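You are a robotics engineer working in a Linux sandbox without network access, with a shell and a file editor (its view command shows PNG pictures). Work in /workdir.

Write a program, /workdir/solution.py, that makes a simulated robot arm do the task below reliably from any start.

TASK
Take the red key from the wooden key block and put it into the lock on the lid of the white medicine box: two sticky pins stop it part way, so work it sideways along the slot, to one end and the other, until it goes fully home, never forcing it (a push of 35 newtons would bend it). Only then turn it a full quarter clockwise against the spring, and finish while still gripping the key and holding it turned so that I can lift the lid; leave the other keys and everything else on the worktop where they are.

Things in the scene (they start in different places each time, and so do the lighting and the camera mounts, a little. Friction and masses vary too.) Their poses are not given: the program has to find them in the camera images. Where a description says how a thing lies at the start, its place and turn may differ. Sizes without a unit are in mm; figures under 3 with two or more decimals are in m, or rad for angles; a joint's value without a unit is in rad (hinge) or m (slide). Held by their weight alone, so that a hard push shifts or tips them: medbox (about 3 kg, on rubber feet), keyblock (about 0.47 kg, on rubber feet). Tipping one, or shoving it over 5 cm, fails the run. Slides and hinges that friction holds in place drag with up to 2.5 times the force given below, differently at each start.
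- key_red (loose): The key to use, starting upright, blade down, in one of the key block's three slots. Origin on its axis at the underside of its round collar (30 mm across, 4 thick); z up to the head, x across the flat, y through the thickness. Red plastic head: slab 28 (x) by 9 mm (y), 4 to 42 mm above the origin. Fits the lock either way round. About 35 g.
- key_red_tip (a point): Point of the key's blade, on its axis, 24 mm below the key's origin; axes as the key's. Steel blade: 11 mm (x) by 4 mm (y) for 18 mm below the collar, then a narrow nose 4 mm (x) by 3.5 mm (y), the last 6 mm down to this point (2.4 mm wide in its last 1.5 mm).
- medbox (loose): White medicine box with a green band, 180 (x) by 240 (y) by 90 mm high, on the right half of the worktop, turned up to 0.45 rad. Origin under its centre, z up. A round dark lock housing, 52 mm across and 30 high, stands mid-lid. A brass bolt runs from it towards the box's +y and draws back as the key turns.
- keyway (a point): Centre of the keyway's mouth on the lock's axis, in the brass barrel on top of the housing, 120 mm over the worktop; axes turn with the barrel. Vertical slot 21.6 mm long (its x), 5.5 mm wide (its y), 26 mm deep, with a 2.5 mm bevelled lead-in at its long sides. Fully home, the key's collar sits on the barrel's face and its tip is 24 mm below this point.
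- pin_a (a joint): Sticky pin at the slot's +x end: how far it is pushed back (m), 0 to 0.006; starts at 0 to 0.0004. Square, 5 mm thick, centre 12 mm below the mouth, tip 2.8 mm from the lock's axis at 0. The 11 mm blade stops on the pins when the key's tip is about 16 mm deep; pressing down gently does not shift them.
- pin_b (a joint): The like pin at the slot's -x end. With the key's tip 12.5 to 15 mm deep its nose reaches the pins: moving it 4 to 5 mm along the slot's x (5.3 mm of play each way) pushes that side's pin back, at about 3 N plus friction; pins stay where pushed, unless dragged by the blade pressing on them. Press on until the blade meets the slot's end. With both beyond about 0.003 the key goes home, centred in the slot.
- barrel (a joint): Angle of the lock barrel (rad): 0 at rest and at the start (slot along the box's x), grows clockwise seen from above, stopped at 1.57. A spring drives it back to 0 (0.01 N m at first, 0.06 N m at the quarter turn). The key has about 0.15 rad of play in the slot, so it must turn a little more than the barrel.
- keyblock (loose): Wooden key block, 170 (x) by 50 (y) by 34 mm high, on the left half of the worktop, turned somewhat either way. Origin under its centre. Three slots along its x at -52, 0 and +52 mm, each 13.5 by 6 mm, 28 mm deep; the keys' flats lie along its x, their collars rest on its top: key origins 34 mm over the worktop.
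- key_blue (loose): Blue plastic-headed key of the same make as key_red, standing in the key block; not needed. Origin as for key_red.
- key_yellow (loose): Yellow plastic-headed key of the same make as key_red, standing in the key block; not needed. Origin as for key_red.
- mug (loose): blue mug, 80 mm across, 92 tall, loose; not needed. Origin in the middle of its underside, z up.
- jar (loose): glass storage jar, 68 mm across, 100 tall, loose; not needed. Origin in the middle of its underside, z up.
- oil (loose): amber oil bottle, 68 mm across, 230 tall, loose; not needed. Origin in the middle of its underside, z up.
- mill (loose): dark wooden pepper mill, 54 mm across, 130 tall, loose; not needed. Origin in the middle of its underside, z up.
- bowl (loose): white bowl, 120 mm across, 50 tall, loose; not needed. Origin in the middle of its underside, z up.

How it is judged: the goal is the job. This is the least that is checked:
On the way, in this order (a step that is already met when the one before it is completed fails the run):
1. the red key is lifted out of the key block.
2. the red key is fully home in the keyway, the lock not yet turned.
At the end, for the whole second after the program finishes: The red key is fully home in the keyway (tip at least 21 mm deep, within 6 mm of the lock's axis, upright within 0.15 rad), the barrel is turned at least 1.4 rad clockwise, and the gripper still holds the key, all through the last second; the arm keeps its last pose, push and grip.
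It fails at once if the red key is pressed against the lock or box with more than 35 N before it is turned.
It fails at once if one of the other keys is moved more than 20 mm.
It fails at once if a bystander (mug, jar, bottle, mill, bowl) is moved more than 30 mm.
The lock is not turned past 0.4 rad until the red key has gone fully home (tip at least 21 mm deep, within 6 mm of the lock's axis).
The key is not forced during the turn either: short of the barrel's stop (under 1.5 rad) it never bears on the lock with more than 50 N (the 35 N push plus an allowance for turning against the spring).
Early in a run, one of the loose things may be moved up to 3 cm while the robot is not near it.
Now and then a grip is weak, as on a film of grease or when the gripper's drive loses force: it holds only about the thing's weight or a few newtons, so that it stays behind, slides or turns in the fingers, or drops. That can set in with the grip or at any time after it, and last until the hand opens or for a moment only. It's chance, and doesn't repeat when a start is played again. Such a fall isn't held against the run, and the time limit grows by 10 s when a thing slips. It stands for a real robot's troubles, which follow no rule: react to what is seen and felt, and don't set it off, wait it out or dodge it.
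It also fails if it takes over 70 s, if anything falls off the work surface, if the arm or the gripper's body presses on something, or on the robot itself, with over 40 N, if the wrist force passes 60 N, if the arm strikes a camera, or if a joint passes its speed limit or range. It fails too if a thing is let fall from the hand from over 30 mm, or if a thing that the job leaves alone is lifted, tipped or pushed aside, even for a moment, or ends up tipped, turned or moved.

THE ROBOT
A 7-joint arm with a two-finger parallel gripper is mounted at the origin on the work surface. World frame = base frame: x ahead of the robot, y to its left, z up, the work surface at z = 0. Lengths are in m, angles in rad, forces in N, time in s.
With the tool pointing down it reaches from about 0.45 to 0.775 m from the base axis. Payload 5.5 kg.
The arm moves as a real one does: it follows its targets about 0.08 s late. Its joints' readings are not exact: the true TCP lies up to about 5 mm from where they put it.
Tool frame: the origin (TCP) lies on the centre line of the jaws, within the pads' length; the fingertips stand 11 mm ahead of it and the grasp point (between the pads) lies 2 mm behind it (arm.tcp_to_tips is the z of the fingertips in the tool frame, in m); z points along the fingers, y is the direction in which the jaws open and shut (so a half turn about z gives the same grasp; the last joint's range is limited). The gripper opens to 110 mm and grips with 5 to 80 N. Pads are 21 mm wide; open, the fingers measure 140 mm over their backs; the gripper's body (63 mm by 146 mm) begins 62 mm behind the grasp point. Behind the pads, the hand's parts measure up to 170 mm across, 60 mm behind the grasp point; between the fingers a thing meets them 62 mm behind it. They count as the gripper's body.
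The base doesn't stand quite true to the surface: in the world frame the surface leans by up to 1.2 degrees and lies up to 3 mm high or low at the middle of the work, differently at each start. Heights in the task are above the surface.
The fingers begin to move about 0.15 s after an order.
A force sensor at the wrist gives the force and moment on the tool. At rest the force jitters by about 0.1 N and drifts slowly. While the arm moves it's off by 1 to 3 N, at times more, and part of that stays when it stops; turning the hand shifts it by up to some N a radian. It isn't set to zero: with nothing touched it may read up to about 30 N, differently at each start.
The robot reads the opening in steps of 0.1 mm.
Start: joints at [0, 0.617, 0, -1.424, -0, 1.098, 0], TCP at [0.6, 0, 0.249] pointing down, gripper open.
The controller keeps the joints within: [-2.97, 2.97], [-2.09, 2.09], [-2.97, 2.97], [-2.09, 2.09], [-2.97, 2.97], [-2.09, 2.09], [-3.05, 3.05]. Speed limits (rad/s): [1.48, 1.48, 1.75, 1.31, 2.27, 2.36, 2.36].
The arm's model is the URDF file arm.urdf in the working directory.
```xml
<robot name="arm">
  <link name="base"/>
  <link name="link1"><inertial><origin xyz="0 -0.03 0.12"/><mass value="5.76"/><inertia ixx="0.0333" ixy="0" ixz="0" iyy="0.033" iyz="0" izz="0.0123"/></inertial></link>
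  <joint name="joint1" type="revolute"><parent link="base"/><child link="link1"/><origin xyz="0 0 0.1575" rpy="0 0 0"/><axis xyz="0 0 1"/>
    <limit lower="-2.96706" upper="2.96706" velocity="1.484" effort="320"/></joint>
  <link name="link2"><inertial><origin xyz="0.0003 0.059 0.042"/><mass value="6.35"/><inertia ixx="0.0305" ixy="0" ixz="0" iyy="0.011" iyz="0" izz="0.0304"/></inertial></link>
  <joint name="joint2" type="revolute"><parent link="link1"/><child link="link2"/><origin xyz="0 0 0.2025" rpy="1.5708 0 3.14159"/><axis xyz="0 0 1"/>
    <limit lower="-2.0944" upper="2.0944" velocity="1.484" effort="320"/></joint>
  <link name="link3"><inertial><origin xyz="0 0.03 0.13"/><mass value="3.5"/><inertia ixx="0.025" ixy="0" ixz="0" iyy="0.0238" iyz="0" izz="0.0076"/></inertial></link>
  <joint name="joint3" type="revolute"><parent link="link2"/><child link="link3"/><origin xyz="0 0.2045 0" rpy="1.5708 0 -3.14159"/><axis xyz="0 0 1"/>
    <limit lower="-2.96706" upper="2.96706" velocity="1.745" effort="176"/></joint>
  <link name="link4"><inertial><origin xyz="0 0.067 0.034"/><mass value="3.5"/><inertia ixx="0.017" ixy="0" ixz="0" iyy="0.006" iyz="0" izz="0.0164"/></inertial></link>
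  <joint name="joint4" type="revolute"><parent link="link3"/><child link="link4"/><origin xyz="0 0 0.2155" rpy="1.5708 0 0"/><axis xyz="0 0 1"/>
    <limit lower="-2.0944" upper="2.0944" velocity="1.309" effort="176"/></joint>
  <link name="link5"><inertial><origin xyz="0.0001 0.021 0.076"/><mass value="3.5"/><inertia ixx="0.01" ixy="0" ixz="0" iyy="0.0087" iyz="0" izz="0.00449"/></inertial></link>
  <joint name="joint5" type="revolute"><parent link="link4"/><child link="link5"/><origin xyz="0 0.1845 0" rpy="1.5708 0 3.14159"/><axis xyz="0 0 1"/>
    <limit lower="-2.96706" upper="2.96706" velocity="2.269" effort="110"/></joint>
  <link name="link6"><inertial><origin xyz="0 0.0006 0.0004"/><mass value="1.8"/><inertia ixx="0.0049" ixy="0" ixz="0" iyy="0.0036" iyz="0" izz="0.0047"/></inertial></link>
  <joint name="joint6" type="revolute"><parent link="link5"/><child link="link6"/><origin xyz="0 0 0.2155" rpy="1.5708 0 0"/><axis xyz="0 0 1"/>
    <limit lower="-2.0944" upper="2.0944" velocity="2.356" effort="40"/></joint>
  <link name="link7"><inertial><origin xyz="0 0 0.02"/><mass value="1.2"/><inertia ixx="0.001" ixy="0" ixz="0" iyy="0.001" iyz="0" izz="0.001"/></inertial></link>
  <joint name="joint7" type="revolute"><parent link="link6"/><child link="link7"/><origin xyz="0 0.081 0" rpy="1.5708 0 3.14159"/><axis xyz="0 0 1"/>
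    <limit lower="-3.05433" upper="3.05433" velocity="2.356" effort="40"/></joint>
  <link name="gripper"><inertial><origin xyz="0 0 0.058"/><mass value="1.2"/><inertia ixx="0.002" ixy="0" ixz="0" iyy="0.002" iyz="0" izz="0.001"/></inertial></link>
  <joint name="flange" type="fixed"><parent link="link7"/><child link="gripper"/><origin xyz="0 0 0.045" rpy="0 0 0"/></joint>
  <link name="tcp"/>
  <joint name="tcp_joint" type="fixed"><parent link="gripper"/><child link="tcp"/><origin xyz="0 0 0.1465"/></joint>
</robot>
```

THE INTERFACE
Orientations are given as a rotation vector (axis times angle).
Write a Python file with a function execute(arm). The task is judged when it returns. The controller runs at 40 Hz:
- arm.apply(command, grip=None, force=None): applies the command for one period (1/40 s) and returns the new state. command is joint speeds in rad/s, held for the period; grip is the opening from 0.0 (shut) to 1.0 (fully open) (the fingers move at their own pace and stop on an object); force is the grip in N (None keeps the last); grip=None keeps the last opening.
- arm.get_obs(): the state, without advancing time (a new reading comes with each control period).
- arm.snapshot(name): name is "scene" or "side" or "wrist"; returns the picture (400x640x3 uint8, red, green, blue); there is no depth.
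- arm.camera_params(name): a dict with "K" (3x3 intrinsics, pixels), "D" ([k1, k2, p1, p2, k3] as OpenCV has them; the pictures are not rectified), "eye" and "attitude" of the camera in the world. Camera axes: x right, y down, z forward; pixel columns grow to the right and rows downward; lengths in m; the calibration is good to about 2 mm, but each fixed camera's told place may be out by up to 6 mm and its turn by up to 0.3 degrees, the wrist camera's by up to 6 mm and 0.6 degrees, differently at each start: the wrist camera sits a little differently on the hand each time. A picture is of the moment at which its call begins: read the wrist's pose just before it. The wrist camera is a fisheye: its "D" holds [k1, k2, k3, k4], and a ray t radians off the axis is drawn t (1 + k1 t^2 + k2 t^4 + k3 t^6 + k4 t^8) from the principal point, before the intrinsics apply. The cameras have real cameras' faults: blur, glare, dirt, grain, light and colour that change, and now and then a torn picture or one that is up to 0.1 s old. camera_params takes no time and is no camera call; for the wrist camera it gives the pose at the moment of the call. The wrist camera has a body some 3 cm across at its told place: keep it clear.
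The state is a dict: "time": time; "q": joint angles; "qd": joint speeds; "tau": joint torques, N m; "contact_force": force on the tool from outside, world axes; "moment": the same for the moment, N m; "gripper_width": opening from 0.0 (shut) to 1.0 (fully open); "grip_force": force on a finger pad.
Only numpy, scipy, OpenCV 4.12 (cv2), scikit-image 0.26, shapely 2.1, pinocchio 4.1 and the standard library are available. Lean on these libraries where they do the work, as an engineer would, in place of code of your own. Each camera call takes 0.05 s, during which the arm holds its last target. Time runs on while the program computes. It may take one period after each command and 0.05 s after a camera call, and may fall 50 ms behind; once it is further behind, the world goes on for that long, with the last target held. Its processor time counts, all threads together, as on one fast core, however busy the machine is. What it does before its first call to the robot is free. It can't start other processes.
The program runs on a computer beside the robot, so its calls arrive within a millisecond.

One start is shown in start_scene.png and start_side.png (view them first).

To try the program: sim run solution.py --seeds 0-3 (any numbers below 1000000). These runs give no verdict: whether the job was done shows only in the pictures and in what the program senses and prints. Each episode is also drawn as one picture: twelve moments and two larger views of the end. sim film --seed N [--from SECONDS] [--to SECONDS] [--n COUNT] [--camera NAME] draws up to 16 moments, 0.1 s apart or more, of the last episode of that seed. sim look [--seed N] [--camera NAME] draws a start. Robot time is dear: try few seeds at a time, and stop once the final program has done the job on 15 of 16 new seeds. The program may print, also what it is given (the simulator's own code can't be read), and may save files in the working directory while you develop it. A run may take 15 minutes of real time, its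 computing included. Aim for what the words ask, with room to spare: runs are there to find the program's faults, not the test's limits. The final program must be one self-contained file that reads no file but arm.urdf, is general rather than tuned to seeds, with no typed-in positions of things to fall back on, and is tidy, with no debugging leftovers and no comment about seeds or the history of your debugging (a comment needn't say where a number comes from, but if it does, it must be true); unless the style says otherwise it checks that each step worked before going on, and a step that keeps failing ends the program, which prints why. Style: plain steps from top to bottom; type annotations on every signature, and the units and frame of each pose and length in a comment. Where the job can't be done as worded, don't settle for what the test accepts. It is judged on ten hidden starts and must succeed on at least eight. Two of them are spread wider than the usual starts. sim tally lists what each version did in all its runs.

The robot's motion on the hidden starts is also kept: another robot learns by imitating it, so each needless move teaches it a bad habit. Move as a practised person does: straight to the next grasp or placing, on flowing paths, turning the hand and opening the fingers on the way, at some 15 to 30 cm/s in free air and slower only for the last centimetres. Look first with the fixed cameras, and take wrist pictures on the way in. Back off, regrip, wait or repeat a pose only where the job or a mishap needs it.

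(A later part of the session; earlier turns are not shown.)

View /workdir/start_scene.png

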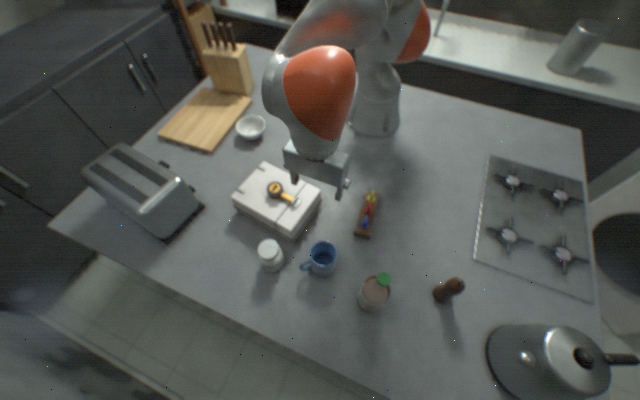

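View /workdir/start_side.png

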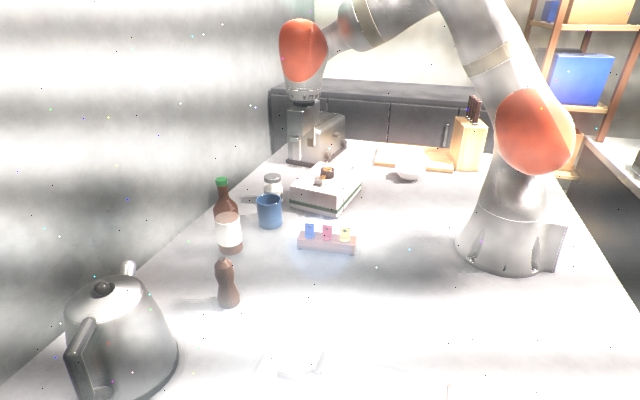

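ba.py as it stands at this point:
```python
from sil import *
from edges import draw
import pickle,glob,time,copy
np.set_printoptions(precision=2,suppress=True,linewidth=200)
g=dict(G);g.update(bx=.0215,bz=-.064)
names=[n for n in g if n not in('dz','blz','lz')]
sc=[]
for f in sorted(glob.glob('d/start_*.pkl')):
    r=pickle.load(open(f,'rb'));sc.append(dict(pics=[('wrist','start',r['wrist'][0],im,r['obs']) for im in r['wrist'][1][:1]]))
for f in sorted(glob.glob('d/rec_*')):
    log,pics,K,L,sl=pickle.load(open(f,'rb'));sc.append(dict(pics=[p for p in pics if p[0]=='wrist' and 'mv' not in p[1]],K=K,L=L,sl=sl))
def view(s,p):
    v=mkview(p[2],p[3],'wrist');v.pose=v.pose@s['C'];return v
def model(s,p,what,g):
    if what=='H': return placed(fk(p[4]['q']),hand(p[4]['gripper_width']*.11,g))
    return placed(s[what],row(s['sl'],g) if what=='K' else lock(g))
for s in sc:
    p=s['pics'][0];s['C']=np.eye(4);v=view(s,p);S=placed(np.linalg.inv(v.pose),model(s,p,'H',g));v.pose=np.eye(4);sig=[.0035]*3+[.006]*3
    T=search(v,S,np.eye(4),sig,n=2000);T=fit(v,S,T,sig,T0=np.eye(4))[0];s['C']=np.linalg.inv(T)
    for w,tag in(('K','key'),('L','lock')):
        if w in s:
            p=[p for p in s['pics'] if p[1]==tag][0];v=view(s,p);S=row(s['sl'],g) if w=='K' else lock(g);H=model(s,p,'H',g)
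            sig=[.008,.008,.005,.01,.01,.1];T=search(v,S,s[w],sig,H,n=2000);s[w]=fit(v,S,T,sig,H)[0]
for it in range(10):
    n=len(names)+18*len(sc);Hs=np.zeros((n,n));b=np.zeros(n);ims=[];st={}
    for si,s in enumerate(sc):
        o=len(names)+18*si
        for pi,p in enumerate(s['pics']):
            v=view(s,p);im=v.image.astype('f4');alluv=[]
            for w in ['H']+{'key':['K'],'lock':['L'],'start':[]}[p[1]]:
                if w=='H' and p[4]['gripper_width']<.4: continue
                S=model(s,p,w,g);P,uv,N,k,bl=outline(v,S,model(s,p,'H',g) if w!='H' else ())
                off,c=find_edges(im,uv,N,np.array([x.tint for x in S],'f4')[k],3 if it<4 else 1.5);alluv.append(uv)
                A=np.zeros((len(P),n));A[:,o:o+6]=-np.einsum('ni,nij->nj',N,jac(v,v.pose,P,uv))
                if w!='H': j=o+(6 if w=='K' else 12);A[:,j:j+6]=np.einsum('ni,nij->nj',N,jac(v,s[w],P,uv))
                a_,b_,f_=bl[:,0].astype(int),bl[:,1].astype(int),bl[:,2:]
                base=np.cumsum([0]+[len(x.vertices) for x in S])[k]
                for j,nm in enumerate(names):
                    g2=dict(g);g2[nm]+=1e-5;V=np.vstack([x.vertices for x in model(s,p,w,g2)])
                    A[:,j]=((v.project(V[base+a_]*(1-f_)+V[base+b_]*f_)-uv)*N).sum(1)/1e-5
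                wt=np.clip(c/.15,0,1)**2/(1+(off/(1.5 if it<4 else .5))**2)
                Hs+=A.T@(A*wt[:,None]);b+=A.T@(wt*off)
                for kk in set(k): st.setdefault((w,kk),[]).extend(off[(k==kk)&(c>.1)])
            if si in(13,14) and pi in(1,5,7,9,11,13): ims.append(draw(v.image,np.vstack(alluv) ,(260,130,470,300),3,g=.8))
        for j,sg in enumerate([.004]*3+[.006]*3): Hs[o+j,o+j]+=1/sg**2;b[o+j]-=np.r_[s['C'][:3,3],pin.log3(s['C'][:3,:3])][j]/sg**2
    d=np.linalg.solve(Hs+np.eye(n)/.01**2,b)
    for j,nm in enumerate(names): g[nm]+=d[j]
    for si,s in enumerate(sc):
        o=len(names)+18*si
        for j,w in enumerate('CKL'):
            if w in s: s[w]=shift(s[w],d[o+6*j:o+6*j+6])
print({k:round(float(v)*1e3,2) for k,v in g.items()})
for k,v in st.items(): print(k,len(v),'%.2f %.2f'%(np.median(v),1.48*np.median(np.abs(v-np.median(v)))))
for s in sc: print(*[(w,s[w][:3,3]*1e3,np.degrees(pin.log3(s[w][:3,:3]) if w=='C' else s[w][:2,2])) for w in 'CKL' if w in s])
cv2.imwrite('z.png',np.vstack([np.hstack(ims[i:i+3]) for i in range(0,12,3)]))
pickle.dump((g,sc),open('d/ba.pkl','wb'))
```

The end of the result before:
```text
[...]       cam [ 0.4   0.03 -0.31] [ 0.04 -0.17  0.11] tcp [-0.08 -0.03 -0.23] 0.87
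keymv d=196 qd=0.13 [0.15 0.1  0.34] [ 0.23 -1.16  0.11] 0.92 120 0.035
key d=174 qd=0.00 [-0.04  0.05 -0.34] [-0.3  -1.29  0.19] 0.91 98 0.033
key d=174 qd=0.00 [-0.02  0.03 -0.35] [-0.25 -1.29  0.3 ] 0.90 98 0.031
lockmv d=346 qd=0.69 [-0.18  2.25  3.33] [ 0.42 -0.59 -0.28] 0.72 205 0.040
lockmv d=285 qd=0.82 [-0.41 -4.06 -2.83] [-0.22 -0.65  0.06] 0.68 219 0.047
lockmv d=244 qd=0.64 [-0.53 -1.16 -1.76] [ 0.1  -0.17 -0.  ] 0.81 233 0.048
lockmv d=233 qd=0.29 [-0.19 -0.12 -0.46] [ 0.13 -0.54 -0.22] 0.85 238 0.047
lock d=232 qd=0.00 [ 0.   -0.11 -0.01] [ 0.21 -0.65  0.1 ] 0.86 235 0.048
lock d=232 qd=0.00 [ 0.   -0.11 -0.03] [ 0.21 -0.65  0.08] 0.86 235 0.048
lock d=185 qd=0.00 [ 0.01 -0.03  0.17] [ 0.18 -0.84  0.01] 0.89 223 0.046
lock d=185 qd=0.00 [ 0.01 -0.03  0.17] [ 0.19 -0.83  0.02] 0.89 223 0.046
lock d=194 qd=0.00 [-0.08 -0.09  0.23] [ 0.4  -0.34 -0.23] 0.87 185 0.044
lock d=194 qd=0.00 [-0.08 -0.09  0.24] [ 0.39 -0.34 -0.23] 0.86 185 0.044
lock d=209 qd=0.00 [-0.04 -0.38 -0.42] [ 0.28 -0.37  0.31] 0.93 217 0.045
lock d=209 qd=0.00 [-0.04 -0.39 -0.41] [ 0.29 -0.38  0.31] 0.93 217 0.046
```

```bash
cd /workdir; cat > p1.py <<'E'
"""Take the red key from its block, work it home in the medicine box's lock, and hold it turned.

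Units are m, rad, N and s. A pose is a 4x4 matrix, in the world frame unless its comment names
another. The key frame is the task's; the lock frame is the keyway's with the barrel at rest
(x along the slot, z up); the tool frame is the TCP's.
"""
from __future__ import annotations

import itertools
from dataclasses import dataclass, replace
from typing import Any, Callable, Iterable, Sequence

import cv2
import numpy as np
import pinocchio as pin

Array = np.ndarray
cv2.setNumThreads(1)

PERIOD = 0.025  # s, control period
STROKE = 0.110  # m, full opening of the jaws
KEY_LEVEL = 0.034  # m over the worktop, origin of a key in the block
LOCK_LEVEL = 0.120  # m over the worktop, mouth of the keyway
SLOT_PITCH = 0.052  # m along the block's x, from key to key
BLADE = 0.024  # m along the key's z, from its origin down to its tip
HEAD = 0.009  # m along the key's y, thickness of its head
PLAY = 0.0053  # m along the lock's x, from the slot's centre until the blade meets an end
PIN_DEPTH = 0.0155  # m below the mouth, the tip when the blade rests on the pins
WORK_DEPTH = 0.0137  # m below the mouth, the tip when the nose is level with the pins
GRIP_HEIGHT = 0.0195  # m along the key's z, the TCP above the key's origin
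OPENING = 0.046  # m between the pads on the way to the key
GRIP_FORCE = 70.0  # N


class Failure(Exception):
    """A step that cannot be done; the message says why."""


# ------------------------------------------------------------------ geometry

def pose(place: Sequence[float] = (0, 0, 0), turn: Sequence[float] = (0, 0, 0)) -> Array:
    """Pose from a place (m) and a rotation vector (rad), both in the parent frame."""
    return pin.SE3(pin.exp3(np.array(turn, float)), np.array(place, float)).homogeneous


def inverse(frame: Array) -> Array:
    """Pose of the parent in the given frame."""
    return np.linalg.inv(frame)


def moved(frame: Array, points: Array) -> Array:
    """Points (m) given in `frame`, expressed in its parent."""
    return points @ frame[:3, :3].T + frame[:3, 3]


def offset(start: Array, end: Array) -> Array:
    """Shift (m) and rotation vector (rad) from one pose to another, in the frame of the first."""
    step = inverse(start) @ end
    return np.r_[step[:3, 3], pin.log3(step[:3, :3])]


def raised(frame: Array, height: float) -> Array:
    """The pose lifted by `height` (m) along the world's z."""
    return pose((0, 0, height)) @ frame


DOWN = pose(turn=(0, np.pi, 0))  # the tool pointing down in an upright frame, camera towards +x
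MODEL = pin.buildModelFromUrdf("arm.urdf")
DATA = MODEL.createData()
TCP = MODEL.getFrameId("tcp")


def forward(joints: Array) -> Array:
    """World pose of the tool for the joint angles (rad)."""
    pin.framesForwardKinematics(MODEL, DATA, joints)
    return DATA.oMf[TCP].homogeneous.copy()


def solve_joints(joints: Array, tool: Array, rounds: int = 3) -> Array:
    """Joint angles (rad) near `joints` for a world pose of the tool; joint 3 keeps the elbow up."""
    for _ in range(rounds):
        now = forward(joints)
        error = np.r_[tool[:3, 3] - now[:3, 3], pin.log3(tool[:3, :3] @ now[:3, :3].T)]
        jacobian = pin.computeFrameJacobian(MODEL, DATA, joints, TCP, pin.LOCAL_WORLD_ALIGNED)
        jacobian[:, 2] = 0
        step = jacobian.T @ np.linalg.solve(jacobian @ jacobian.T + 1e-5 * np.eye(6), error)
        joints = joints + step / max(1.0, np.abs(step).max() / 0.4)
    return joints


def reachable(joints: Array, margin: float) -> bool:
    """Whether all joint angles (rad) stay `margin` (rad) inside their ranges."""
    return bool((np.abs(joints) < MODEL.upperPositionLimit - margin).all())


# ------------------------------------------------------------------ pictures

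@dataclass
class View:
    """A picture with the lens and the pose (world frame, unless stated) of its camera."""
    image: Array
    intrinsics: Array
    distortion: Array
    camera: Array
    fisheye: bool

    def project(self, points: Array) -> Array:
        """Pixels of points (m) given in the same frame as the camera's pose."""
        local = (points - self.camera[:3, 3]) @ self.camera[:3, :3]
        radius = np.hypot(local[..., 0], local[..., 1]) + 1e-12
        if self.fisheye:
            ray, terms = np.arctan2(radius, local[..., 2]), self.distortion[::-1]
        else:
            ray, terms = radius / local[..., 2], self.distortion[[4, 1, 0]]
        scale = ray * np.polyval([*terms, 1], ray * ray) / radius
        return local[..., :2] * scale[..., None] * np.diag(self.intrinsics)[:2] + self.intrinsics[:2, 2]


def sample(image: Array, pixels: Array) -> Array:
    """Image values at a two-dimensional array of (column, row) pixels."""
    return cv2.remap(image, pixels.astype("f4"), None, cv2.INTER_LINEAR, borderMode=cv2.BORDER_REPLICATE)


# ------------------------------------------------------------------ first look, fixed cameras

CELL = 0.004  # m, cell of the plan views
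LEFT_HALF = (-0.08, 0.50)  # m, range of world y
RIGHT_HALF = (-0.50, 0.08)  # m, range of world y


def plan_grid(across: tuple[float, float], level: float) -> Array:
    """World points (m) of a level grid at height `level` over the arm's reach, y within `across`."""
    x, y = np.meshgrid(np.arange(0.28, 0.90, CELL), np.arange(*across, CELL), indexing="ij")
    return np.dstack([x, y, np.full_like(x, level)])


def plan_view(view: View, grid: Array) -> Array:
    """The picture laid on a grid of world points (m), with the worktop's colour scaled to 1."""
    plan = sample(cv2.medianBlur(view.image, 3), view.project(grid)).astype("f4")
    return plan / np.maximum(np.median(plan[::4, ::4].reshape(-1, 3), axis=0), 4)


def spots(strength: Array) -> Array:
    """How far a plan's values stand out from their surroundings in patches as large as a key."""
    strength = np.maximum(strength, 0)
    return np.maximum(cv2.GaussianBlur(strength, (0, 0), 1.5) - cv2.GaussianBlur(strength, (0, 0), 6), 0)


def key_spots(views: Sequence[View], grid: Array) -> Array:
    """Maps of red, yellow and blue spots on a world grid (m), strongest where two views agree."""
    maps = []
    for view in views:
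        red, green, blue = cv2.split(plan_view(view, grid))
        hues = (red - green - 1.5 * np.maximum(green - blue, 0),
                np.minimum(red, green) - blue - np.abs(red - green),
                blue - (red + green) / 2)
        maps.append(np.array([spots(hue / (red + green + blue + 0.5)) for hue in hues]))
    return np.sqrt(maps[0] * maps[1]) + (maps[0] + maps[1]) / 4


def find_keys(views: Sequence[View]) -> tuple[Array, tuple[int, ...]] | None:
    """Rough world pose of the red key, and the slots (-1, 0, 1) of the red, yellow and blue keys."""
    grid = plan_grid(LEFT_HALF, KEY_LEVEL + 0.023)
    maps = key_spots(views, grid)
    peaks = np.argwhere(maps[0] == cv2.dilate(maps[0], np.ones((7, 7))))
    peaks = peaks[np.argsort(-maps[0][tuple(peaks.T)])[:8]]
    cells = (peaks[:, None] + np.array(list(itertools.product(range(-2, 3), repeat=2)))).reshape(-1, 2)
    cells = np.clip(cells, 0, np.array(grid.shape[:2]) - 1)
    yaws = np.arange(-1.56, 1.57, 0.04)
    along = np.c_[np.sin(yaws), np.cos(yaws)] * SLOT_PITCH / CELL
    best, found = 0.04 ** 3, None
    for slots in itertools.permutations((-1, 0, 1)):
        score = np.prod([sample(colour, cells[:, None, ::-1] + along * (slot - slots[0]))
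                         for colour, slot in zip(maps, slots)], axis=0)
        cell, yaw = np.unravel_index(score.argmax(), score.shape)
        if score[cell, yaw] > best:
            best = score[cell, yaw]
            found = pose((*grid[tuple(cells[cell])][:2], KEY_LEVEL), (0, 0, yaws[yaw])), slots
    return found


def find_lock(view: View) -> Array | None:
    """Rough world pose of the lock: brass in a dark ring on a white lid, the bolt towards its +y."""
    grid = plan_grid(RIGHT_HALF, LOCK_LEVEL)
    plan = plan_view(view, grid)
    light = np.log(plan.mean(axis=2) + 0.1)
    brass = (plan[..., 0] - plan[..., 2]) / (plan.sum(axis=2) + 0.5)
    radius = np.hypot(*np.mgrid[-18:19, -18:19]) * CELL

    def ring(values: Array, inner: float, outer: float) -> Array:
        """Mean of the values between two radii (m) round each cell."""
        kernel = ((radius >= inner) & (radius < outer)).astype("f4")
        return cv2.filter2D(values, -1, kernel / kernel.sum())

    score = (np.maximum(ring(brass, 0, 0.014) - ring(brass, 0.022, 0.045), 0)
             * np.maximum(ring(light, 0.040, 0.070) - ring(light, 0.017, 0.026), 0))
    if score.max() < 0.008:
        return None
    place = grid[np.unravel_index(score.argmax(), score.shape)]
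    yaws = np.arange(-1.2, 1.2, 0.02)
    bolt = np.array([(0, y, -0.016) for y in np.arange(0.034, 0.066, 0.004)])  # m, lock frame
    bolts = np.array([moved(pose(place, (0, 0, yaw)), bolt) for yaw in yaws])
    colour = sample(cv2.GaussianBlur(view.image, (5, 5), 1), view.project(bolts)).astype("f4")
    on_bolt = ((colour[..., 0] - colour[..., 2]) / (colour.sum(axis=2) + 30)).mean(axis=1)
    return pose(place, (0, 0, yaws[on_bolt.argmax()]))


def find_bottle(view: View) -> Array | None:
    """World x and y (m) of the oil bottle, the one bystander tall enough to meet the hand."""
    grid = plan_grid((RIGHT_HALF[0], LEFT_HALF[1]), 0.225)
    red, green, blue = cv2.split(plan_view(view, grid))
    cap = spots((green - np.maximum(red, blue)) / (red + green + blue + 0.5))
    return grid[np.unravel_index(cap.argmax(), cap.shape)][:2] if cap.max() > 0.02 else None


# ------------------------------------------------------------------ shapes for the wrist camera

@dataclass
class Solid:
    """A convex part of a thing, as the wrist camera sees it."""
    vertices: Array  # m, in the thing's frame until placed
    tint: tuple[float, float, float]  # weights of log red, green, blue that are higher inside it
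    layer: int  # parts of the same or a lower layer hide its outline
    weight: float = 1.0


ANY_TINT = (0.0, 0.0, 0.0)
RED, YELLOW, BLUE = (1.0, -1.0, 0.0), (-1.0, 2.0, -1.0), (-1.0, 0.0, 1.0)
WARM, BRIGHT, DARK = (1.0, 0.0, -1.0), (0.5, 0.3, 0.2), (-0.33, -0.33, -0.33)


def cuboid(x: Sequence[float], y: Sequence[float], z: Sequence[float], rounding: float = 0.0) -> Array:
    """Vertices (m) of a box between the given bounds, its edges rounded by a radius (m)."""
    corners = np.array(list(itertools.product(x, y, z)), float)
    if not rounding:
        return corners
    bulge = np.array(list(itertools.product((0, 1), repeat=3))[1:], float)
    bulge /= np.linalg.norm(bulge, axis=1, keepdims=True)
    outward = np.sign(corners - corners.mean(axis=0))
    return (corners[:, None] + outward[:, None] * rounding * (bulge - 1)).reshape(-1, 3)


def cylinder(radius: float, *levels: float) -> Array:
    """Vertices (m) of circles about the z axis at the given levels (m)."""
    angles = np.linspace(0, 2 * np.pi, 32, endpoint=False)
    return np.array([(radius * np.cos(a), radius * np.sin(a), z) for z in levels for a in angles])


def placed(frame: Array, solids: Iterable[Solid]) -> list[Solid]:
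    """Solids given in `frame`, expressed in its parent."""
    return [replace(solid, vertices=moved(frame, solid.vertices)) for solid in solids]


def hand_shape(width: float) -> list[Solid]:
    """The hand's outline in the tool frame (m) with the pads `width` (m) apart."""
    solids = [Solid(cuboid((-0.0243, 0.0243), (-0.0701, 0.0701), (-0.115, -0.0664)), ANY_TINT, 0, 0.5)]
    for side in (1, -1):
        face, seam, back = side * (width / 2 + np.array([0, 0.0027, 0.0142]))
        solids.append(Solid(cuboid((-0.0105, 0.0105), (face, seam), (-0.0156, 0.011)), ANY_TINT, 1))
        solids.append(Solid(cuboid((-0.0105, 0.0105), (seam, back), (-0.080, 0.011)), ANY_TINT, 2))
    return solids


def key_shape(tint: tuple[float, float, float]) -> list[Solid]:
    """A key's head and collar in the key frame (m)."""
    return [Solid(cuboid((-0.0135, 0.0135), (-0.0042, 0.0042), (0.001, 0.042), 0.0027), tint, 3),
            Solid(cylinder(0.0149, 0, 0.004), tint, 3)]


def block_shape(slots: Sequence[int]) -> list[Solid]:
    """The three keys and their block in the red key's frame (m)."""
    solids = []
    for tint, slot in zip((RED, YELLOW, BLUE), slots):
        solids += placed(pose((SLOT_PITCH * (slot - slots[0]), 0, 0)), key_shape(tint))
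    ends = np.array([-0.0846, 0.0846]) - SLOT_PITCH * slots[0]
    return solids + [Solid(cuboid(ends, (-0.0248, 0.0248), (-0.030, 0)), WARM, 4, 0.3)]


RED_KEY = key_shape(RED)
LOCK = [  # m, lock frame: barrel face, housing, bolt, box
    Solid(cylinder(0.0168, 0), BRIGHT, 4),
    Solid(cylinder(0.0254, -0.0013, -0.030), DARK, 5),
    Solid(cuboid((-0.0067, 0.0067), (0.020, 0.072), (-0.0228, -0.0141)), WARM, 5, 0.5),
    Solid(cuboid((-0.0898, 0.0898), (-0.1198, 0.1198), (-0.110, -0.030), 0.0068), BRIGHT, 6, 0.3)]


# ------------------------------------------------------------------ fitting shapes to pictures

LOG_LIGHT = np.log(np.arange(256, dtype="f4") + 12)
RANDOM = np.random.default_rng(0)


@dataclass
class Outline:
    """Points along the visible outline of a thing."""
    pixels: Array
    normals: Array  # unit vectors in the picture, outwards
    slopes: Array  # pixels per m and per rad of the thing's motion in its own frame
    tints: Array
    weights: Array


@dataclass
class Fit:
    """A thing's pose as fitted to one picture."""
    frame: Array  # in the same frame as the view's camera
    information: Array  # inverse covariance of its shift (m) and turn (rad), own frame
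    quality: float  # share of the outline that lies on a matching edge


def outline(view: View, shape: Sequence[Solid], frame: Array, screens: Sequence[Solid], spacing: float) -> Outline:
    """Outline of a shape at pose `frame`, a point every `spacing` (rad), less what placed screens hide."""
    solids = placed(inverse(view.camera), placed(frame, shape) + list(screens))
    hulls = []
    for solid in solids:
        flat = solid.vertices[:, :2] / np.maximum(solid.vertices[:, 2:], 1e-3)
        order = cv2.convexHull(flat.astype("f4"), returnPoints=False)[:, 0]
        sides = np.roll(flat[order], -1, axis=0) - flat[order]
        normals = sides[:, ::-1] * (1, -1) / (np.linalg.norm(sides, axis=1, keepdims=True) + 1e-12)
        hulls.append((solid.vertices[np.r_[order, order[0]]], normals, (normals * flat[order]).sum(axis=1)))
    rows = []
    for index, solid in enumerate(shape):
        rim = hulls[index][0]
        rays = rim / np.linalg.norm(rim, axis=1, keepdims=True)
        arc = np.r_[0, np.cumsum(np.linalg.norm(np.diff(rays, axis=0), axis=1))]
        count = min(int(arc[-1] / spacing) + 4, 120)
        at = np.interp((np.arange(count) + 0.5) * arc[-1] / count, arc, np.arange(len(arc)))
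        tangents = np.diff(rim, axis=0)[at.astype(int)]
        points = rim[at.astype(int)] + (at % 1)[:, None] * tangents
        flat = points[:, :2] / np.maximum(points[:, 2:], 1e-3)
        seen = points[:, 2] > 0.35 * np.linalg.norm(points, axis=1)
        for other, (_, normals, reach) in enumerate(hulls):
            if other != index and solids[other].layer <= solid.layer:
                seen &= (flat @ normals.T - reach).max(axis=1) > 0.008
        rows.append(np.c_[points, tangents, np.tile((*solid.tint, solid.weight), (count, 1))][seen])
    rows = np.vstack(rows)
    pixels = view.project(moved(view.camera, rows[:, :3]))
    inside = ((pixels > 8) & (pixels < np.array(view.image.shape[1::-1]) - 8)).all(axis=1)
    rows, pixels = rows[inside], pixels[inside]
    along = view.project(moved(view.camera, rows[:, :3] + 1e-3 * rows[:, 3:6])) - pixels
    normals = along[:, ::-1] * (1, -1) / np.linalg.norm(along, axis=1, keepdims=True)
    own = moved(inverse(frame) @ view.camera, rows[:, :3])
    nudged = np.array([view.project(moved(frame @ pose(n[:3], n[3:]), own)) for n in 1e-5 * np.eye(6)])
    return Outline(pixels, normals, ((nudged - pixels) / 1e-5).transpose(1, 2, 0), rows[:, 6:9].astype("f4"), rows[:, 9])


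def contrast(step: Array, tints: Array) -> Array:
    """How well steps of log colour, inside less outside, match the tints."""
    return np.where(tints.any(axis=-1), np.einsum("...i,...i->...", step, tints),
                    np.abs(step) @ np.full(3, 1 / 3, "f4"))


def search(view: View, shape: Sequence[Solid], guess: Array, spread: Array, screens: Sequence[Solid]) -> Array:
    """Pose near `guess` whose outline shows the best contrast; `spread` is in m and rad, own frame."""
    line = outline(view, shape, guess, screens, 0.025)
    if len(line.pixels) < 6:
        return guess
    image = cv2.LUT(cv2.GaussianBlur(view.image, (3, 3), 0), LOG_LIGHT)
    slopes = line.slopes.reshape(-1, 6).T.astype("f4")
    mean, covariance = np.zeros(6), np.diag(spread ** 2)
    for half_width in (3.0, 2.5, 2.0, 1.5, 1.2):
        tries = mean + RANDOM.standard_normal((500, 6)) @ np.linalg.cholesky(covariance + 1e-14 * np.eye(6)).T
        tries[0] = mean
        pixels = (tries.astype("f4") @ slopes).reshape(len(tries), -1, 2) + line.pixels.astype("f4")
        across = (half_width * line.normals).astype("f4")
        match = contrast(sample(image, pixels - across) - sample(image, pixels + across), line.tints)
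        best = tries[np.argsort(-(match / (np.abs(match) + 0.2)) @ line.weights)[:20]]
        mean, covariance = best[0], np.cov(best.T) + 0.15 * covariance
    return guess @ pose(mean[:3], mean[3:])


def nearest_edges(image: Array, line: Outline, reach: float) -> tuple[Array, Array]:
    """Distance (pixels, outwards) and contrast of the best edge within `reach` of each outline point."""
    steps = np.arange(-reach - 2.5, reach + 2.6, 0.5)
    pixels = line.pixels[:, None] + steps[:, None] * line.normals[:, None]
    along = line.normals[:, None, ::-1] * (1, -1)
    profile = np.mean([sample(image, pixels + side * along) for side in (-0.8, 0, 0.8)], axis=0)
    light = np.log(profile + 12)
    match = contrast(light[:, 3:-7] - light[:, 7:-3], line.tints[:, None])
    steps = steps[5:-5]
    best = (match * np.exp(-0.5 * (steps / reach) ** 2)).argmax(axis=1)
    each = np.arange(len(best))
    slope = np.diff(profile[each[:, None], best[:, None] + np.arange(1, 10)], axis=1)
    mass = np.maximum(np.einsum("nkc,nc->nk", slope, slope[:, 2:6].sum(axis=1)), 0) ** 2
    return steps[best] + mass @ np.arange(-1.75, 1.8, 0.5) / (mass.sum(axis=1) + 1e-9), match[each, best]


def refine(view: View, shape: Sequence[Solid], start: Array, prior: Fit, screens: Sequence[Solid]) -> Fit:
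    """Robust least-squares fit of the outline to the picture's edges, from the pose `start`."""
    image, frame = view.image.astype("f4"), start
    for reach in (2.5, 1.5, 1.5):
        line = outline(view, shape, frame, screens, 0.012)
        if len(line.pixels) < 12:
            return replace(prior, quality=0.0)
        distance, match = nearest_edges(image, line, reach)
        slopes = np.einsum("ni,nij->nj", line.normals, line.slopes)
        pull, step = prior.information @ offset(prior.frame, frame), np.zeros(6)
        for scale in (reach, 0.7, 0.4, 0.4):
            weights = 3 * line.weights * np.clip(match / 0.15, 0, 1) ** 2 / (1 + ((distance - slopes @ step) / scale) ** 2)
            information = slopes.T @ (slopes * weights[:, None]) + prior.information
            step = np.linalg.solve(information, slopes.T @ (weights * distance) - pull)
        frame = frame @ pose(step[:3], step[3:])
    on_edge = (np.abs(distance - slopes @ step) < 0.8) & (match > 0.05)
    return Fit(frame, information, float(np.average(on_edge, weights=line.weights)))


def locate(view: View, shape: Sequence[Solid], guess: Array, spread: Sequence[float],
           screens: Sequence[Solid] = ()) -> Fit:
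    """Fit a shape that lies about `spread` (m and rad, own frame) from the pose `guess`."""
    sigma = np.array(spread, float)
    start = search(view, shape, guess, sigma, screens)
    return refine(view, shape, start, Fit(guess, np.diag(sigma ** -2), 0.0), screens)


E
cat > p2.py <<'E'
# ------------------------------------------------------------------ the robot

class Robot:
    """The arm, commanded by world poses of its tool, with its cameras and its force sensor."""

    def __init__(self, arm: Any) -> None:
        self.arm = arm
        self.state = arm.get_obs()
        self.joints = np.array(self.state["q"])  # rad, the controller's target
        self.opening = STROKE  # m, ordered
        self.history = [self.state]
        self.zero = np.r_[self.state["contact_force"], self.state["moment"]]  # N and N m, world axes
        self.mount = Fit(np.eye(4), np.eye(6), 0.0)  # told wrist camera, in the true one's frame

    @property
    def tool(self) -> Array:
        """World pose of the tool as the joints read."""
        return forward(self.state["q"])

    @property
    def target(self) -> Array:
        """World pose of the tool as last ordered."""
        return forward(self.joints)

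    @property
    def width(self) -> float:
        """Distance (m) between the pads."""
        return self.state["gripper_width"] * STROKE

    @property
    def load(self) -> Array:
        """Force (N) and moment (N m) on the tool since the last tare, world axes."""
        return np.r_[self.state["contact_force"], self.state["moment"]] - self.zero

    def tare(self) -> None:
        """Take the last few readings of the force sensor as zero."""
        self.zero = np.mean([np.r_[s["contact_force"], s["moment"]] for s in self.history[-4:]], axis=0)

    def drift(self) -> float:
        """Level distance (m) that the TCP went in the last 0.1 s, the age of the oldest pictures."""
        return float(np.linalg.norm((self.tool - forward(self.history[-5:][0]["q"]))[:2, 3]))

    def step(self, tool: Array) -> None:
        """Head for a world pose of the tool for one period."""
        joints = solve_joints(self.joints, tool)
        if not reachable(joints, 0.015):
            raise Failure("the next pose is out of the arm's reach")
        speeds = (joints - self.joints) / PERIOD
        speeds /= max(1.0, (np.abs(speeds) / (0.85 * MODEL.velocityLimit)).max())
        self.joints = self.joints + speeds * PERIOD
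        self.state = self.arm.apply(speeds, self.opening / STROKE, GRIP_FORCE)
        self.history.append(self.state)

    def hold(self, duration: float) -> None:
        """Keep the ordered pose for `duration` (s)."""
        for _ in range(round(duration / PERIOD)):
            self.step(self.target)

    def picture(self, name: str) -> View:
        """A picture from a camera at its told world pose."""
        self.state = self.arm.get_obs()
        told = self.arm.camera_params(name)
        return View(self.arm.snapshot(name), told["K"], told["D"], pose(told["eye"], told["attitude"]), name == "wrist")

    def hand(self) -> list[Solid]:
        """The hand's shape in the world frame."""
        return placed(self.tool, hand_shape(self.width))

    def calibrate(self) -> bool:
        """Find how the wrist camera really sits from the open hand in its picture."""
        view = self.picture("wrist")
        hand = placed(inverse(view.camera), self.hand())
        self.mount = locate(replace(view, camera=np.eye(4)), hand, np.eye(4), [0.0035] * 3 + [0.005] * 3)
        return self.mount.quality > 0.55

    def look(self) -> View:
        """A wrist picture with the camera's true world pose; an open hand in it improves the mount."""
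        view = self.picture("wrist")
        if abs(self.width - OPENING) < 0.0005:
            hand = placed(inverse(view.camera), self.hand())
            fit = refine(replace(view, camera=np.eye(4)), hand, self.mount.frame, self.mount, ())
            if fit.quality > 0.6:
                self.mount = fit
        return replace(view, camera=view.camera @ inverse(self.mount.frame))


def smooth(share: Array | float) -> Array:
    """Minimum-jerk progress, 0 to 1, after the given share of a move's time."""
    share = np.clip(share, 0, 1)
    return share ** 3 * (10 - 15 * share + 6 * share ** 2)


class Glide:
    """A flowing move through free air: a sum of smooth strokes, to which more can be added on the way."""

    def __init__(self, start: Array) -> None:
        """Start from a world pose of the tool."""
        self.start = self.coordinates(start)
        self.strokes: list[tuple[Array, float, float]] = []  # change of coordinates, start (s), duration (s)
        self.clock = 0.0  # s

    @staticmethod
    def coordinates(tool: Array) -> Array:
        """World place (m) of a tool pose, and its roll, pitch and yaw (rad) from pointing down."""
        return np.r_[tool[:3, 3], pin.rpy.matrixToRpy((tool @ DOWN)[:3, :3])]

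    def at(self, time: float) -> Array:
        """World pose of the tool at a time (s) of the glide's clock."""
        now = self.start + sum(change * smooth((time - begin) / duration) for change, begin, duration in self.strokes)
        return pin.SE3(pin.rpy.rpyToMatrix(now[3:]), now[:3]).homogeneous @ DOWN

    @property
    def end(self) -> float:
        """Time (s) at which the last stroke ends."""
        return max(begin + duration for _, begin, duration in self.strokes)

    def aim(self, tool: Array, duration: float, delay: float = 0.0, sinking: float | None = None) -> None:
        """Add a stroke (s) to a world pose of the tool; `sinking` (s) gives its height a time of its own."""
        change = self.coordinates(tool) - self.start - sum(change for change, _, _ in self.strokes)
        height = change * (0, 0, 1, 0, 0, 0)
        self.strokes.append((change - height, self.clock + delay, duration))
        self.strokes.append((height, self.clock + delay, sinking or duration))

    def run(self, robot: Robot, until: float, holding: bool = False) -> None:
        """Follow the glide up to a time (s) of its clock, watching for knocks and for a lost key."""
        while self.clock < until - 1e-6:
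            self.clock += PERIOD
            robot.step(self.at(self.clock))
            if np.linalg.norm(robot.load[:3]) > 25:
                raise Failure("the hand ran into something")
            if holding and robot.width < HEAD / 2:
                raise Slip("the key left the fingers")


class Slip(Exception):
    """The key has moved in the fingers or left them."""


def travel_time(start: Array, end: Array) -> float:
    """Time (s) for an easy stroke between two world poses."""
    step = offset(start, end)
    return 0.4 + max(np.linalg.norm(step[:3]) / 0.23, np.linalg.norm(step[3:]) / 1.0)


# ------------------------------------------------------------------ the steps

ROUGH = (0.011, 0.011, 0.006, 0.012, 0.012, 0.10)  # m and rad, own frame: after the fixed cameras
CLOSE = (0.004, 0.004, 0.004, 0.012, 0.012, 0.03)  # m and rad, own frame: after a wrist picture


def home_in(robot: Robot, glide: Glide, shape: Sequence[Solid], rough: Array, tool: Array, standoff: float,
            key: Array | None = None) -> Array:
    """World pose of a thing, from wrist pictures."""
    frame, seen = rough, False
    glide.run(robot, glide.end - 0.4, key is not None)
    for _ in range(10):
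        steady = robot.drift() < 0.0008
        view = robot.look()
        screens = robot.hand() + ([] if key is None else placed(robot.tool @ key, RED_KEY))
        fit = locate(view, shape, frame, CLOSE if seen else ROUGH, screens)
        print('look', round(robot.state['time'],2), round(fit.quality,2), round(robot.drift()*1e3,2), np.round(offset(frame, fit.frame)*1e3,1))
        if fit.quality > 0.6:
            agreed = seen and np.linalg.norm(offset(frame, fit.frame)[:3]) < 0.002
            frame, seen = fit.frame, True
            if agreed and steady:
                return frame
            glide.aim(raised(frame @ tool, standoff), 0.35, sinking=0.8)
        glide.run(robot, glide.clock + 0.25, key is not None)
    raise Failure("not seen")


def push(robot, lock, key, at, axis, goal, limit, speed):
    sign = np.sign(goal - at[axis])
    for _ in range(200):
        force = lock[:3, :3].T @ robot.load[:3]
        against = -sign * force[axis]
        if against > limit:
            return True
        if sign * (goal - at[axis]) < 1e-6:
            return False
        at[axis] += sign * min(speed * PERIOD * np.clip(1.2 - against / limit, .2, 1), abs(goal - at[axis]))
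        at[1] += 0.0003 * PERIOD * (force[1] - np.clip(force[1], -1, 1))
        robot.step(lock @ pose(at + (0, 0, BLADE)) @ inverse(key))


def execute(arm: Any) -> None:
    robot = Robot(arm)
    views = [robot.picture("scene"), robot.picture("side")]
    key, slots = find_keys(views)
    print(robot.calibrate(), robot.mount.quality, key[:3,3], slots, find_bottle(views[0]))
    grip = pose((0, 0, GRIP_HEIGHT)) @ DOWN
    robot.opening = OPENING
    glide = Glide(robot.target)
    hover = raised(key @ grip, 0.08)
    glide.aim(hover, travel_time(robot.target, hover))
    key = home_in(robot, glide, block_shape(slots), key, grip, 0.04)
    glide.aim(key @ grip, 0.3, sinking=0.6)
    glide.run(robot, glide.end - 0.05)
    robot.opening = 0
    glide.run(robot, glide.end + 0.05)
    fit = locate(robot.look(), block_shape(slots), key, CLOSE, robot.hand())
    print('final', fit.quality, np.round(offset(key, fit.frame)*1e3,1))
    lock = find_lock(robot.picture("scene"))
    robot.hold(0.3)
    held = inverse(robot.tool) @ fit.frame
    print('held', np.round(offset(inverse(grip), held)*1e3,1), robot.width, robot.state['grip_force'])
    o = offset(inverse(grip), held) * (1, 0, 1, 0, 1, 0)
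    held = inverse(grip) @ pose(o[:3], o[3:])
    def chk():
        v = robot.look()
        f = locate(v, RED_KEY, robot.tool @ held, (0.002, 0.0005, 0.004, 0.005, 0.1, 0.005), robot.hand())
        print('inhand', round(f.quality,2), np.round(offset(robot.tool @ held, f.frame)*1e3,1))
    chk()
    tool = pose((0, 0, BLADE)) @ inverse(held)
    hover = raised(lock @ tool, 0.045)
    glide = Glide(robot.target)
    top = raised(robot.target, hover[2, 3] - robot.target[2, 3])
    glide.aim(top, 1.1)
    glide.aim(hover, travel_time(top, hover), 0.45)
    glide.run(robot, 0.4)
    chk()
    lock = home_in(robot, glide, LOCK, lock, tool, 0.015, held)
    chk()
    glide.aim(raised(lock @ tool, 0.002), 0.3, sinking=0.45)
    glide.run(robot, glide.end + 0.2)
    robot.tare()
    at = np.array([0, 0, 0.002])
    def rep(s, r):
        print(s, r, round(robot.state['time'],2), np.round(at*1e3,2), np.round((inverse(lock) @ robot.tool @ held @ pose((0,0,-BLADE)))[:3,3]*1e3,2), np.round(lock[:3,:3].T@robot.load[:3],1))
    rep('down', push(robot, lock, held, at, 2, -0.019, 4, 0.008)); robot.hold(.3); rep('',0)
    rep('up', push(robot, lock, held, at, 2, -WORK_DEPTH, 4, 0.008)); robot.hold(.2)
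    rep('+x', push(robot, lock, held, at, 0, 0.008, 12, 0.006)); robot.hold(.3); rep('',0)
    rep('-x', push(robot, lock, held, at, 0, -0.008, 12, 0.006)); robot.hold(.3); rep('',0)
    rep('0', push(robot, lock, held, at, 0, 0.0, 12, 0.01)); chk()
    rep('down', push(robot, lock, held, at, 2, -0.027, 5, 0.008)); robot.hold(.3); rep('',0); chk()
    if at[2] < -0.022:
        for a in np.r_[1.5 * smooth(np.arange(1, 61) / 60), np.arange(1.5, 1.76, 0.004)]:
            robot.step(lock @ pose(at + (0, 0, BLADE), (0, 0, -a)) @ inverse(held))
            if a > 1.5 and abs(robot.load[5]) > .6: break
        print(a); robot.hold(.3); chk()
E
cat > harness.py <<'E'


import pickle as _pk, traceback as _tb
_execute = execute
class _Spy:
    def __init__(s, arm): s.arm=arm; s.log=[]; s.pics=[]; s.q=np.array(arm.get_obs()['q']); s.tcp_to_tips=arm.tcp_to_tips
    def get_obs(s): return s.arm.get_obs()
    def camera_params(s,n): return s.arm.camera_params(n)
    def snapshot(s,n):
        o=s.arm.get_obs();p=s.arm.camera_params(n);im=s.arm.snapshot(n);s.pics.append((n,'',p,im,o));return im
    def apply(s,c,grip=None,force=None):
        grip,force=_fault(s,grip,force)
        o=s.arm.apply(c,grip,force);s.q=s.q+np.array(c)*.025;s.log.append((o,s.q.copy()));return o
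def _fault(s,grip,force): return grip,force
def execute(arm):
    np.set_printoptions(suppress=True,linewidth=200,precision=4)
    s=_Spy(arm)
    try: _execute(s)
    except Exception: print(_tb.format_exc())
    e=s.pics[0][2]['eye'];name='d/run_%d_%d.pkl'%(e[0]*1e4,e[1]*1e4);print(name)
    _pk.dump((s.log,s.pics),open(name,'wb'))
E
cat p1.py p2.py harness.py > dev.py; sim run dev.py --seeds 0-3
```

```text
seed 0: ran (22.62 s)
  peaks (forces smoothed over 0.04 s; joint_speed as a share of its limit): {'wrist_N': 18.05, 'joint_speed': 0.79}
  printed:
    True 0.8693333333333333 [0.444 0.292 0.034] (-1, 1, 0) [0.688 0.264]
    look 1.68 0.99 20.21 [ 0.   0.1  5.7 12.1 -5.6 68.5]
    look 1.98 0.97 7.71 [ 0.1  0.  -0.1  3.4 -2.  -3.8]
    look 2.27 0.98 0.19 [-0.1  0.   0.4 -1.5  1.  -8.7]
    final 0.9652546406473109 [ 0.1  0.   0.1 -1.1  1.5 -0.3]
    held [ 0.1  0.   0.1 -1.1  1.5 -0.3] 0.008692488687782805 69.9967896938324
    inhand 0.95 [-0.2  0.  -0.4  0.2 26.2  0.1]
    inhand 0.82 [-0.8  0.1 -0.3 -0.1 25.4  0. ]
    look 5.67 0.85 18.41 [  7.9 -10.7   0.7   0.7  13.9 -11.9]
    look 5.97 0.84 12.02 [ 0.2  0.4  1.   5.4  2.4 -4.1]
    look 6.28 0.89 0.35 [ 0.2 -0.1  0.1  3.1 -4.7  1.7]
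    inhand 0.88 [-0.6  0.   0.1 -0.3 -4.2 -0.1]
    down True 9.5 [  0.     0.   -16.89] [  0.02   0.01 -16.37] [-0.5 -0.4  6.4]
     0 9.8 [  0.     0.   -16.89] [  0.13   0.03 -16.6 ] [-1.6 -0.6 10.9]
    up False 10.2 [  0.    0.  -13.7] [ -0.01  -0.03 -14.3 ] [ 0.3 -0.2  0.1]
    +x True 11.82 [  7.11   0.   -13.7 ] [  5.81  -0.04 -14.  ] [-12.1   0.1   3.1]
     0 12.12 [  7.11   0.   -13.7 ] [  5.86  -0.06 -14.01] [-12.5   0.1   2.9]
    -x True 14.93 [ -7.52   0.   -13.7 ] [ -6.29   0.03 -13.43] [12.4 -0.4 -2.5]
     0 15.22 [ -7.52   0.   -13.7 ] [ -6.31   0.04 -13.41] [12.7 -0.4 -2.6]
    0 False 16.0 [  0.    0.  -13.7] [ -0.54  -0.01 -13.72] [0.1 0.2 0.2]
    inhand 0.79 [-0.7 -0.  -2.4 -0.9  8.3 -0.3]
    down True 17.5 [  0.     0.   -25.24] [  0.02   0.   -24.66] [-1.1 -1.   9.4]
     0 17.8 [  0.     0.   -25.24] [  0.13   0.03 -24.81] [-4.3 -1.5 17.5]
    inhand 0.86 [ 2.4 -0.1 -0.   0.6 11.4  0.1]
    1.7560000000000002
    inhand 0.84 [ 0.  -0.2 -0.4  0.1 34.  -0.1]
    d/run_9634_1565.pkl
seed 1: ran (22.07 s)
  peaks (forces smoothed over 0.04 s; joint_speed as a share of its limit): {'wrist_N': 12.69, 'joint_speed': 0.78}
  printed:
    True 0.9675675675675676 [0.528 0.26  0.034] (-1, 0, 1) [0.768 0.28 ]
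    look 1.45 0.98 21.12 [ -4.8   0.5  -1.2 -10.8  10.3   6.4]
    look 1.75 0.98 9.28 [-0.1 -0.2  0.5  0.4  5.  -4.8]
    look 2.05 0.99 0.16 [ 0.2  0.   0.7  2.5  2.9 -3.3]
    final 0.9767873723305478 [-0.1  0.1 -0.1  3.1 -5.5  0.1]
    held [-0.1  0.1 -0.1  3.  -5.5  0.1] 0.008692488687782805 69.99997615814209
    inhand 0.82 [-0.1  0.   0.2  0.5 21.8  0.1]
    inhand 0.83 [-0.  -0.3 -0.7 -0.1 34.  -0.1]
    look 5.42 0.88 19.11 [ -7.5   1.7  -2.4   9.4  15.5 -36. ]
    look 5.72 0.9 7.23 [ 0.2 -0.1 -0.1  3.1  3.6 -0.8]
    look 6.03 0.94 0.21 [ 0.2 -0.   0.3 -0.8  1.   0.3]
    inhand 0.81 [-0.8 -0.2  0.4 -0.5 -7.1 -0.1]
    down True 9.15 [  0.    0.  -16.2] [  0.01  -0.01 -15.59] [-0.7  0.   4.4]
     0 9.45 [  0.    0.  -16.2] [  0.13  -0.07 -15.82] [-1.9  0.8  9.1]
    up False 9.78 [  0.    0.  -13.7] [ -0.01   0.01 -14.21] [-0.6  0.1  0.4]
    +x True 11.45 [  6.99   0.   -13.7 ] [  5.84  -0.03 -13.94] [-12.1  -0.    2.4]
     0 11.75 [  6.99   0.   -13.7 ] [  5.88  -0.04 -13.94] [-12.5   0.1   2.5]
    -x True 14.5 [ -7.41  -0.   -13.7 ] [ -6.22   0.02 -13.47] [12.1  0.1 -2.8]
     0 14.8 [ -7.41  -0.   -13.7 ] [ -6.39   0.03 -13.48] [10.9  0.1 -2.2]
    0 False 15.55 [  0.   -0.  -13.7] [ -0.66  -0.02 -13.71] [-0.5 -0.2 -0.3]
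    inhand 1.0 [-0.3  0.3 -0.3  0.8 44.1  0.3]
    down True 16.95 [  0.   -0.  -24.5] [  0.02  -0.   -23.9 ] [-1.2  0.3  5. ]
     0 17.25 [  0.   -0.  -24.5] [  0.11  -0.07 -24.04] [-3.5  1.9 11.9]
    inhand 0.94 [-0.3  0.  -0.1  0.5 44.2  0.1]
    1.7560000000000002
    inhand 0.94 [ -0.1   0.1   0.9   0.2 -11.6   0.1]
    d/run_9795_1456.pkl
seed 2: ran (22.67 s)
  peaks (forces smoothed over 0.04 s; joint_speed as a share of its limit): {'wrist_N': 19.53, 'joint_speed': 0.79}
  printed:
    True 0.8693333333333333 [0.572 0.224 0.034] (0, 1, -1) [0.724 0.228]
    look 1.27 0.95 22.2 [ -6.7  -8.2   1.1  15.1   6.3 -33.3]
    look 1.57 0.97 9.0 [  0.1   0.2   0.    1.2  -1.1 -10.7]
    look 1.88 0.97 0.28 [ 0.4  0.4  1.5 -2.8  1.6 -1.2]
    final 0.8314121037463977 [-0.1  0.1 -0.1 -4.2 -0.1 -2.3]
    held [-0.1  0.1 -0.1 -4.2 -0.1 -2.2] 0.008692488687782805 69.99978303909302
    inhand 0.11 [  0.2   0.    0.2   0.1 -11.1   0. ]
    inhand 0.33 [ 0.6 -0.1  0.2  0.2  9.2  0.1]
    look 5.62 0.86 15.93 [ -8.1 -14.9  -4.8   9.8   3.5 -47.6]
    look 5.92 0.85 12.07 [ 0.1  0.  -0.   2.4  2.1  0.5]
    look 6.22 0.79 0.43 [ 0.1 -0.1  0.5  2.6 -0.6  2.5]
    inhand 0.42 [ 1.  -0.1  0.5  0.4  2.3  0.1]
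    down True 9.43 [  0.    0.  -16.8] [ -0.    -0.01 -16.2 ] [-0.8 -0.2  5. ]
     0 9.72 [  0.    0.  -16.8] [  0.15  -0.03 -16.51] [-2.2 -0.2 11. ]
    up False 10.12 [  0.    0.  -13.7] [ -0.02  -0.02 -14.21] [-0.1 -0.4 -0.2]
    +x True 11.88 [  7.04   0.   -13.7 ] [  5.76   0.03 -14.  ] [-12.1  -0.3   2.4]
     0 12.18 [  7.04   0.   -13.7 ] [  5.78   0.02 -14.02] [-12.6  -0.3   2.7]
    -x True 14.97 [ -7.61   0.   -13.7 ] [ -6.32  -0.05 -13.42] [12.2  0.  -2.6]
     0 15.28 [ -7.61   0.   -13.7 ] [ -6.47  -0.05 -13.41] [11.1  0.1 -2.2]
    0 False 16.05 [  0.    0.  -13.7] [ -0.6   -0.02 -13.7 ] [-0.6 -0.   0.3]
    inhand 0.75 [ 4.   0.2 -5.4 -0.1 42.1 -0. ]
    down True 17.55 [  0.     0.   -25.17] [  0.03  -0.01 -24.64] [-2.6  0.3 12.7]
     0 17.85 [  0.     0.   -25.17] [  0.13  -0.04 -24.71] [-4.8  0.6 18.8]
    inhand 0.76 [  2.3  -0.1   0.4   0.6 -25.1   0.1]
    1.7560000000000002
    inhand 0.7 [ 2.4 -0.3  0.6  0.4 -0.3  0.1]
    d/run_9794_1604.pkl
seed 3: ran (19.77 s)
  peaks (forces smoothed over 0.04 s; joint_speed as a share of its limit): {'wrist_N': 7.33, 'joint_speed': 0.44}
  printed:
    True 0.9402173913043478 [0.516 0.296 0.034] (0, -1, 1) [0.764 0.236]
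    look 1.6 1.0 20.03 [-8.3  1.5 -0.1 12.8 -5.4 26.4]
    look 1.9 0.91 10.13 [ -0.1  -0.1  -0.9   1.3 -12.   -1.5]
    look 2.2 0.9 0.39 [ 0.4  0.1  0.8 -2.   0.3 -1.8]
    final 0.9066762383345298 [ 0.1  0.2 -0.5  3.4 -3.  -3. ]
    held [ 0.1  0.2 -0.5  3.4 -3.  -3. ] 0.008839819004524886 34.011991024017334
    inhand 1.0 [ -0.3   0.2  -0.3  -0.2 -11.9   0. ]
    inhand 0.94 [-0.4  0.  -0.2 -0.  27.  -0. ]
    look 5.65 0.91 18.55 [ -8.4  -0.9  -2.    5.1 -12.6 -27.9]
    look 5.95 0.87 7.81 [-0.  -0.1 -0.2  3.1 -2.4  1.3]
    look 6.25 0.85 0.38 [ 0.2 -0.1  0.3  0.9 -1.   0.5]
    inhand 0.94 [ -0.8  -0.1   0.6  -0.8 -39.3  -0.2]
    down False 10.32 [  0.   0. -19.] [  0.09  -0.02 -18.72] [0.  0.2 3.2]
     0 10.62 [  0.   0. -19.] [  0.08  -0.01 -18.89] [0.1 0.3 3.2]
    up False 11.3 [  0.    0.  -13.7] [ -0.01  -0.   -14.21] [ 0.2 -0.2 -0.5]
    +x False 12.85 [  8.    0.  -13.7] [  7.58   0.   -13.73] [-0.5 -0.1 -0.2]
     0 13.15 [  8.    0.  -13.7] [  7.93  -0.01 -13.72] [-0.5  0.1 -0.3]
    -x False 15.82 [ -8.    0.  -13.7] [ -7.56  -0.01 -13.69] [ 1.5 -0.4  0.1]
     0 16.12 [ -8.    0.  -13.7] [ -7.95   0.   -13.69] [ 1.5 -0.3  0.1]
    0 False 16.93 [  0.    0.  -13.7] [ -0.82  -0.   -13.72] [-0.6  0.4  0.3]
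    inhand 0.94 [ -0.1  -0.2   2.3  -0.5 -73.5  -0.1]
    down True 18.12 [  0.     0.   -20.93] [  0.06  -0.01 -20.42] [0.5 0.2 5.1]
     0 18.43 [  0.     0.   -20.93] [  0.3   -0.03 -20.65] [1.2 0.2 7.7]
    inhand 0.93 [-0.9 -0.1  2.8  1.1 61.5  0.2]
    d/run_9646_1519.pkl
seed 0 drawn, picture: /workdir/pics/film_22_0.png
seed 1 drawn, picture: /workdir/pics/film_22_1.png
seed 2 drawn, picture: /workdir/pics/film_22_2.png
seed 3 drawn, picture: /workdir/pics/film_22_3.png
4 run
```

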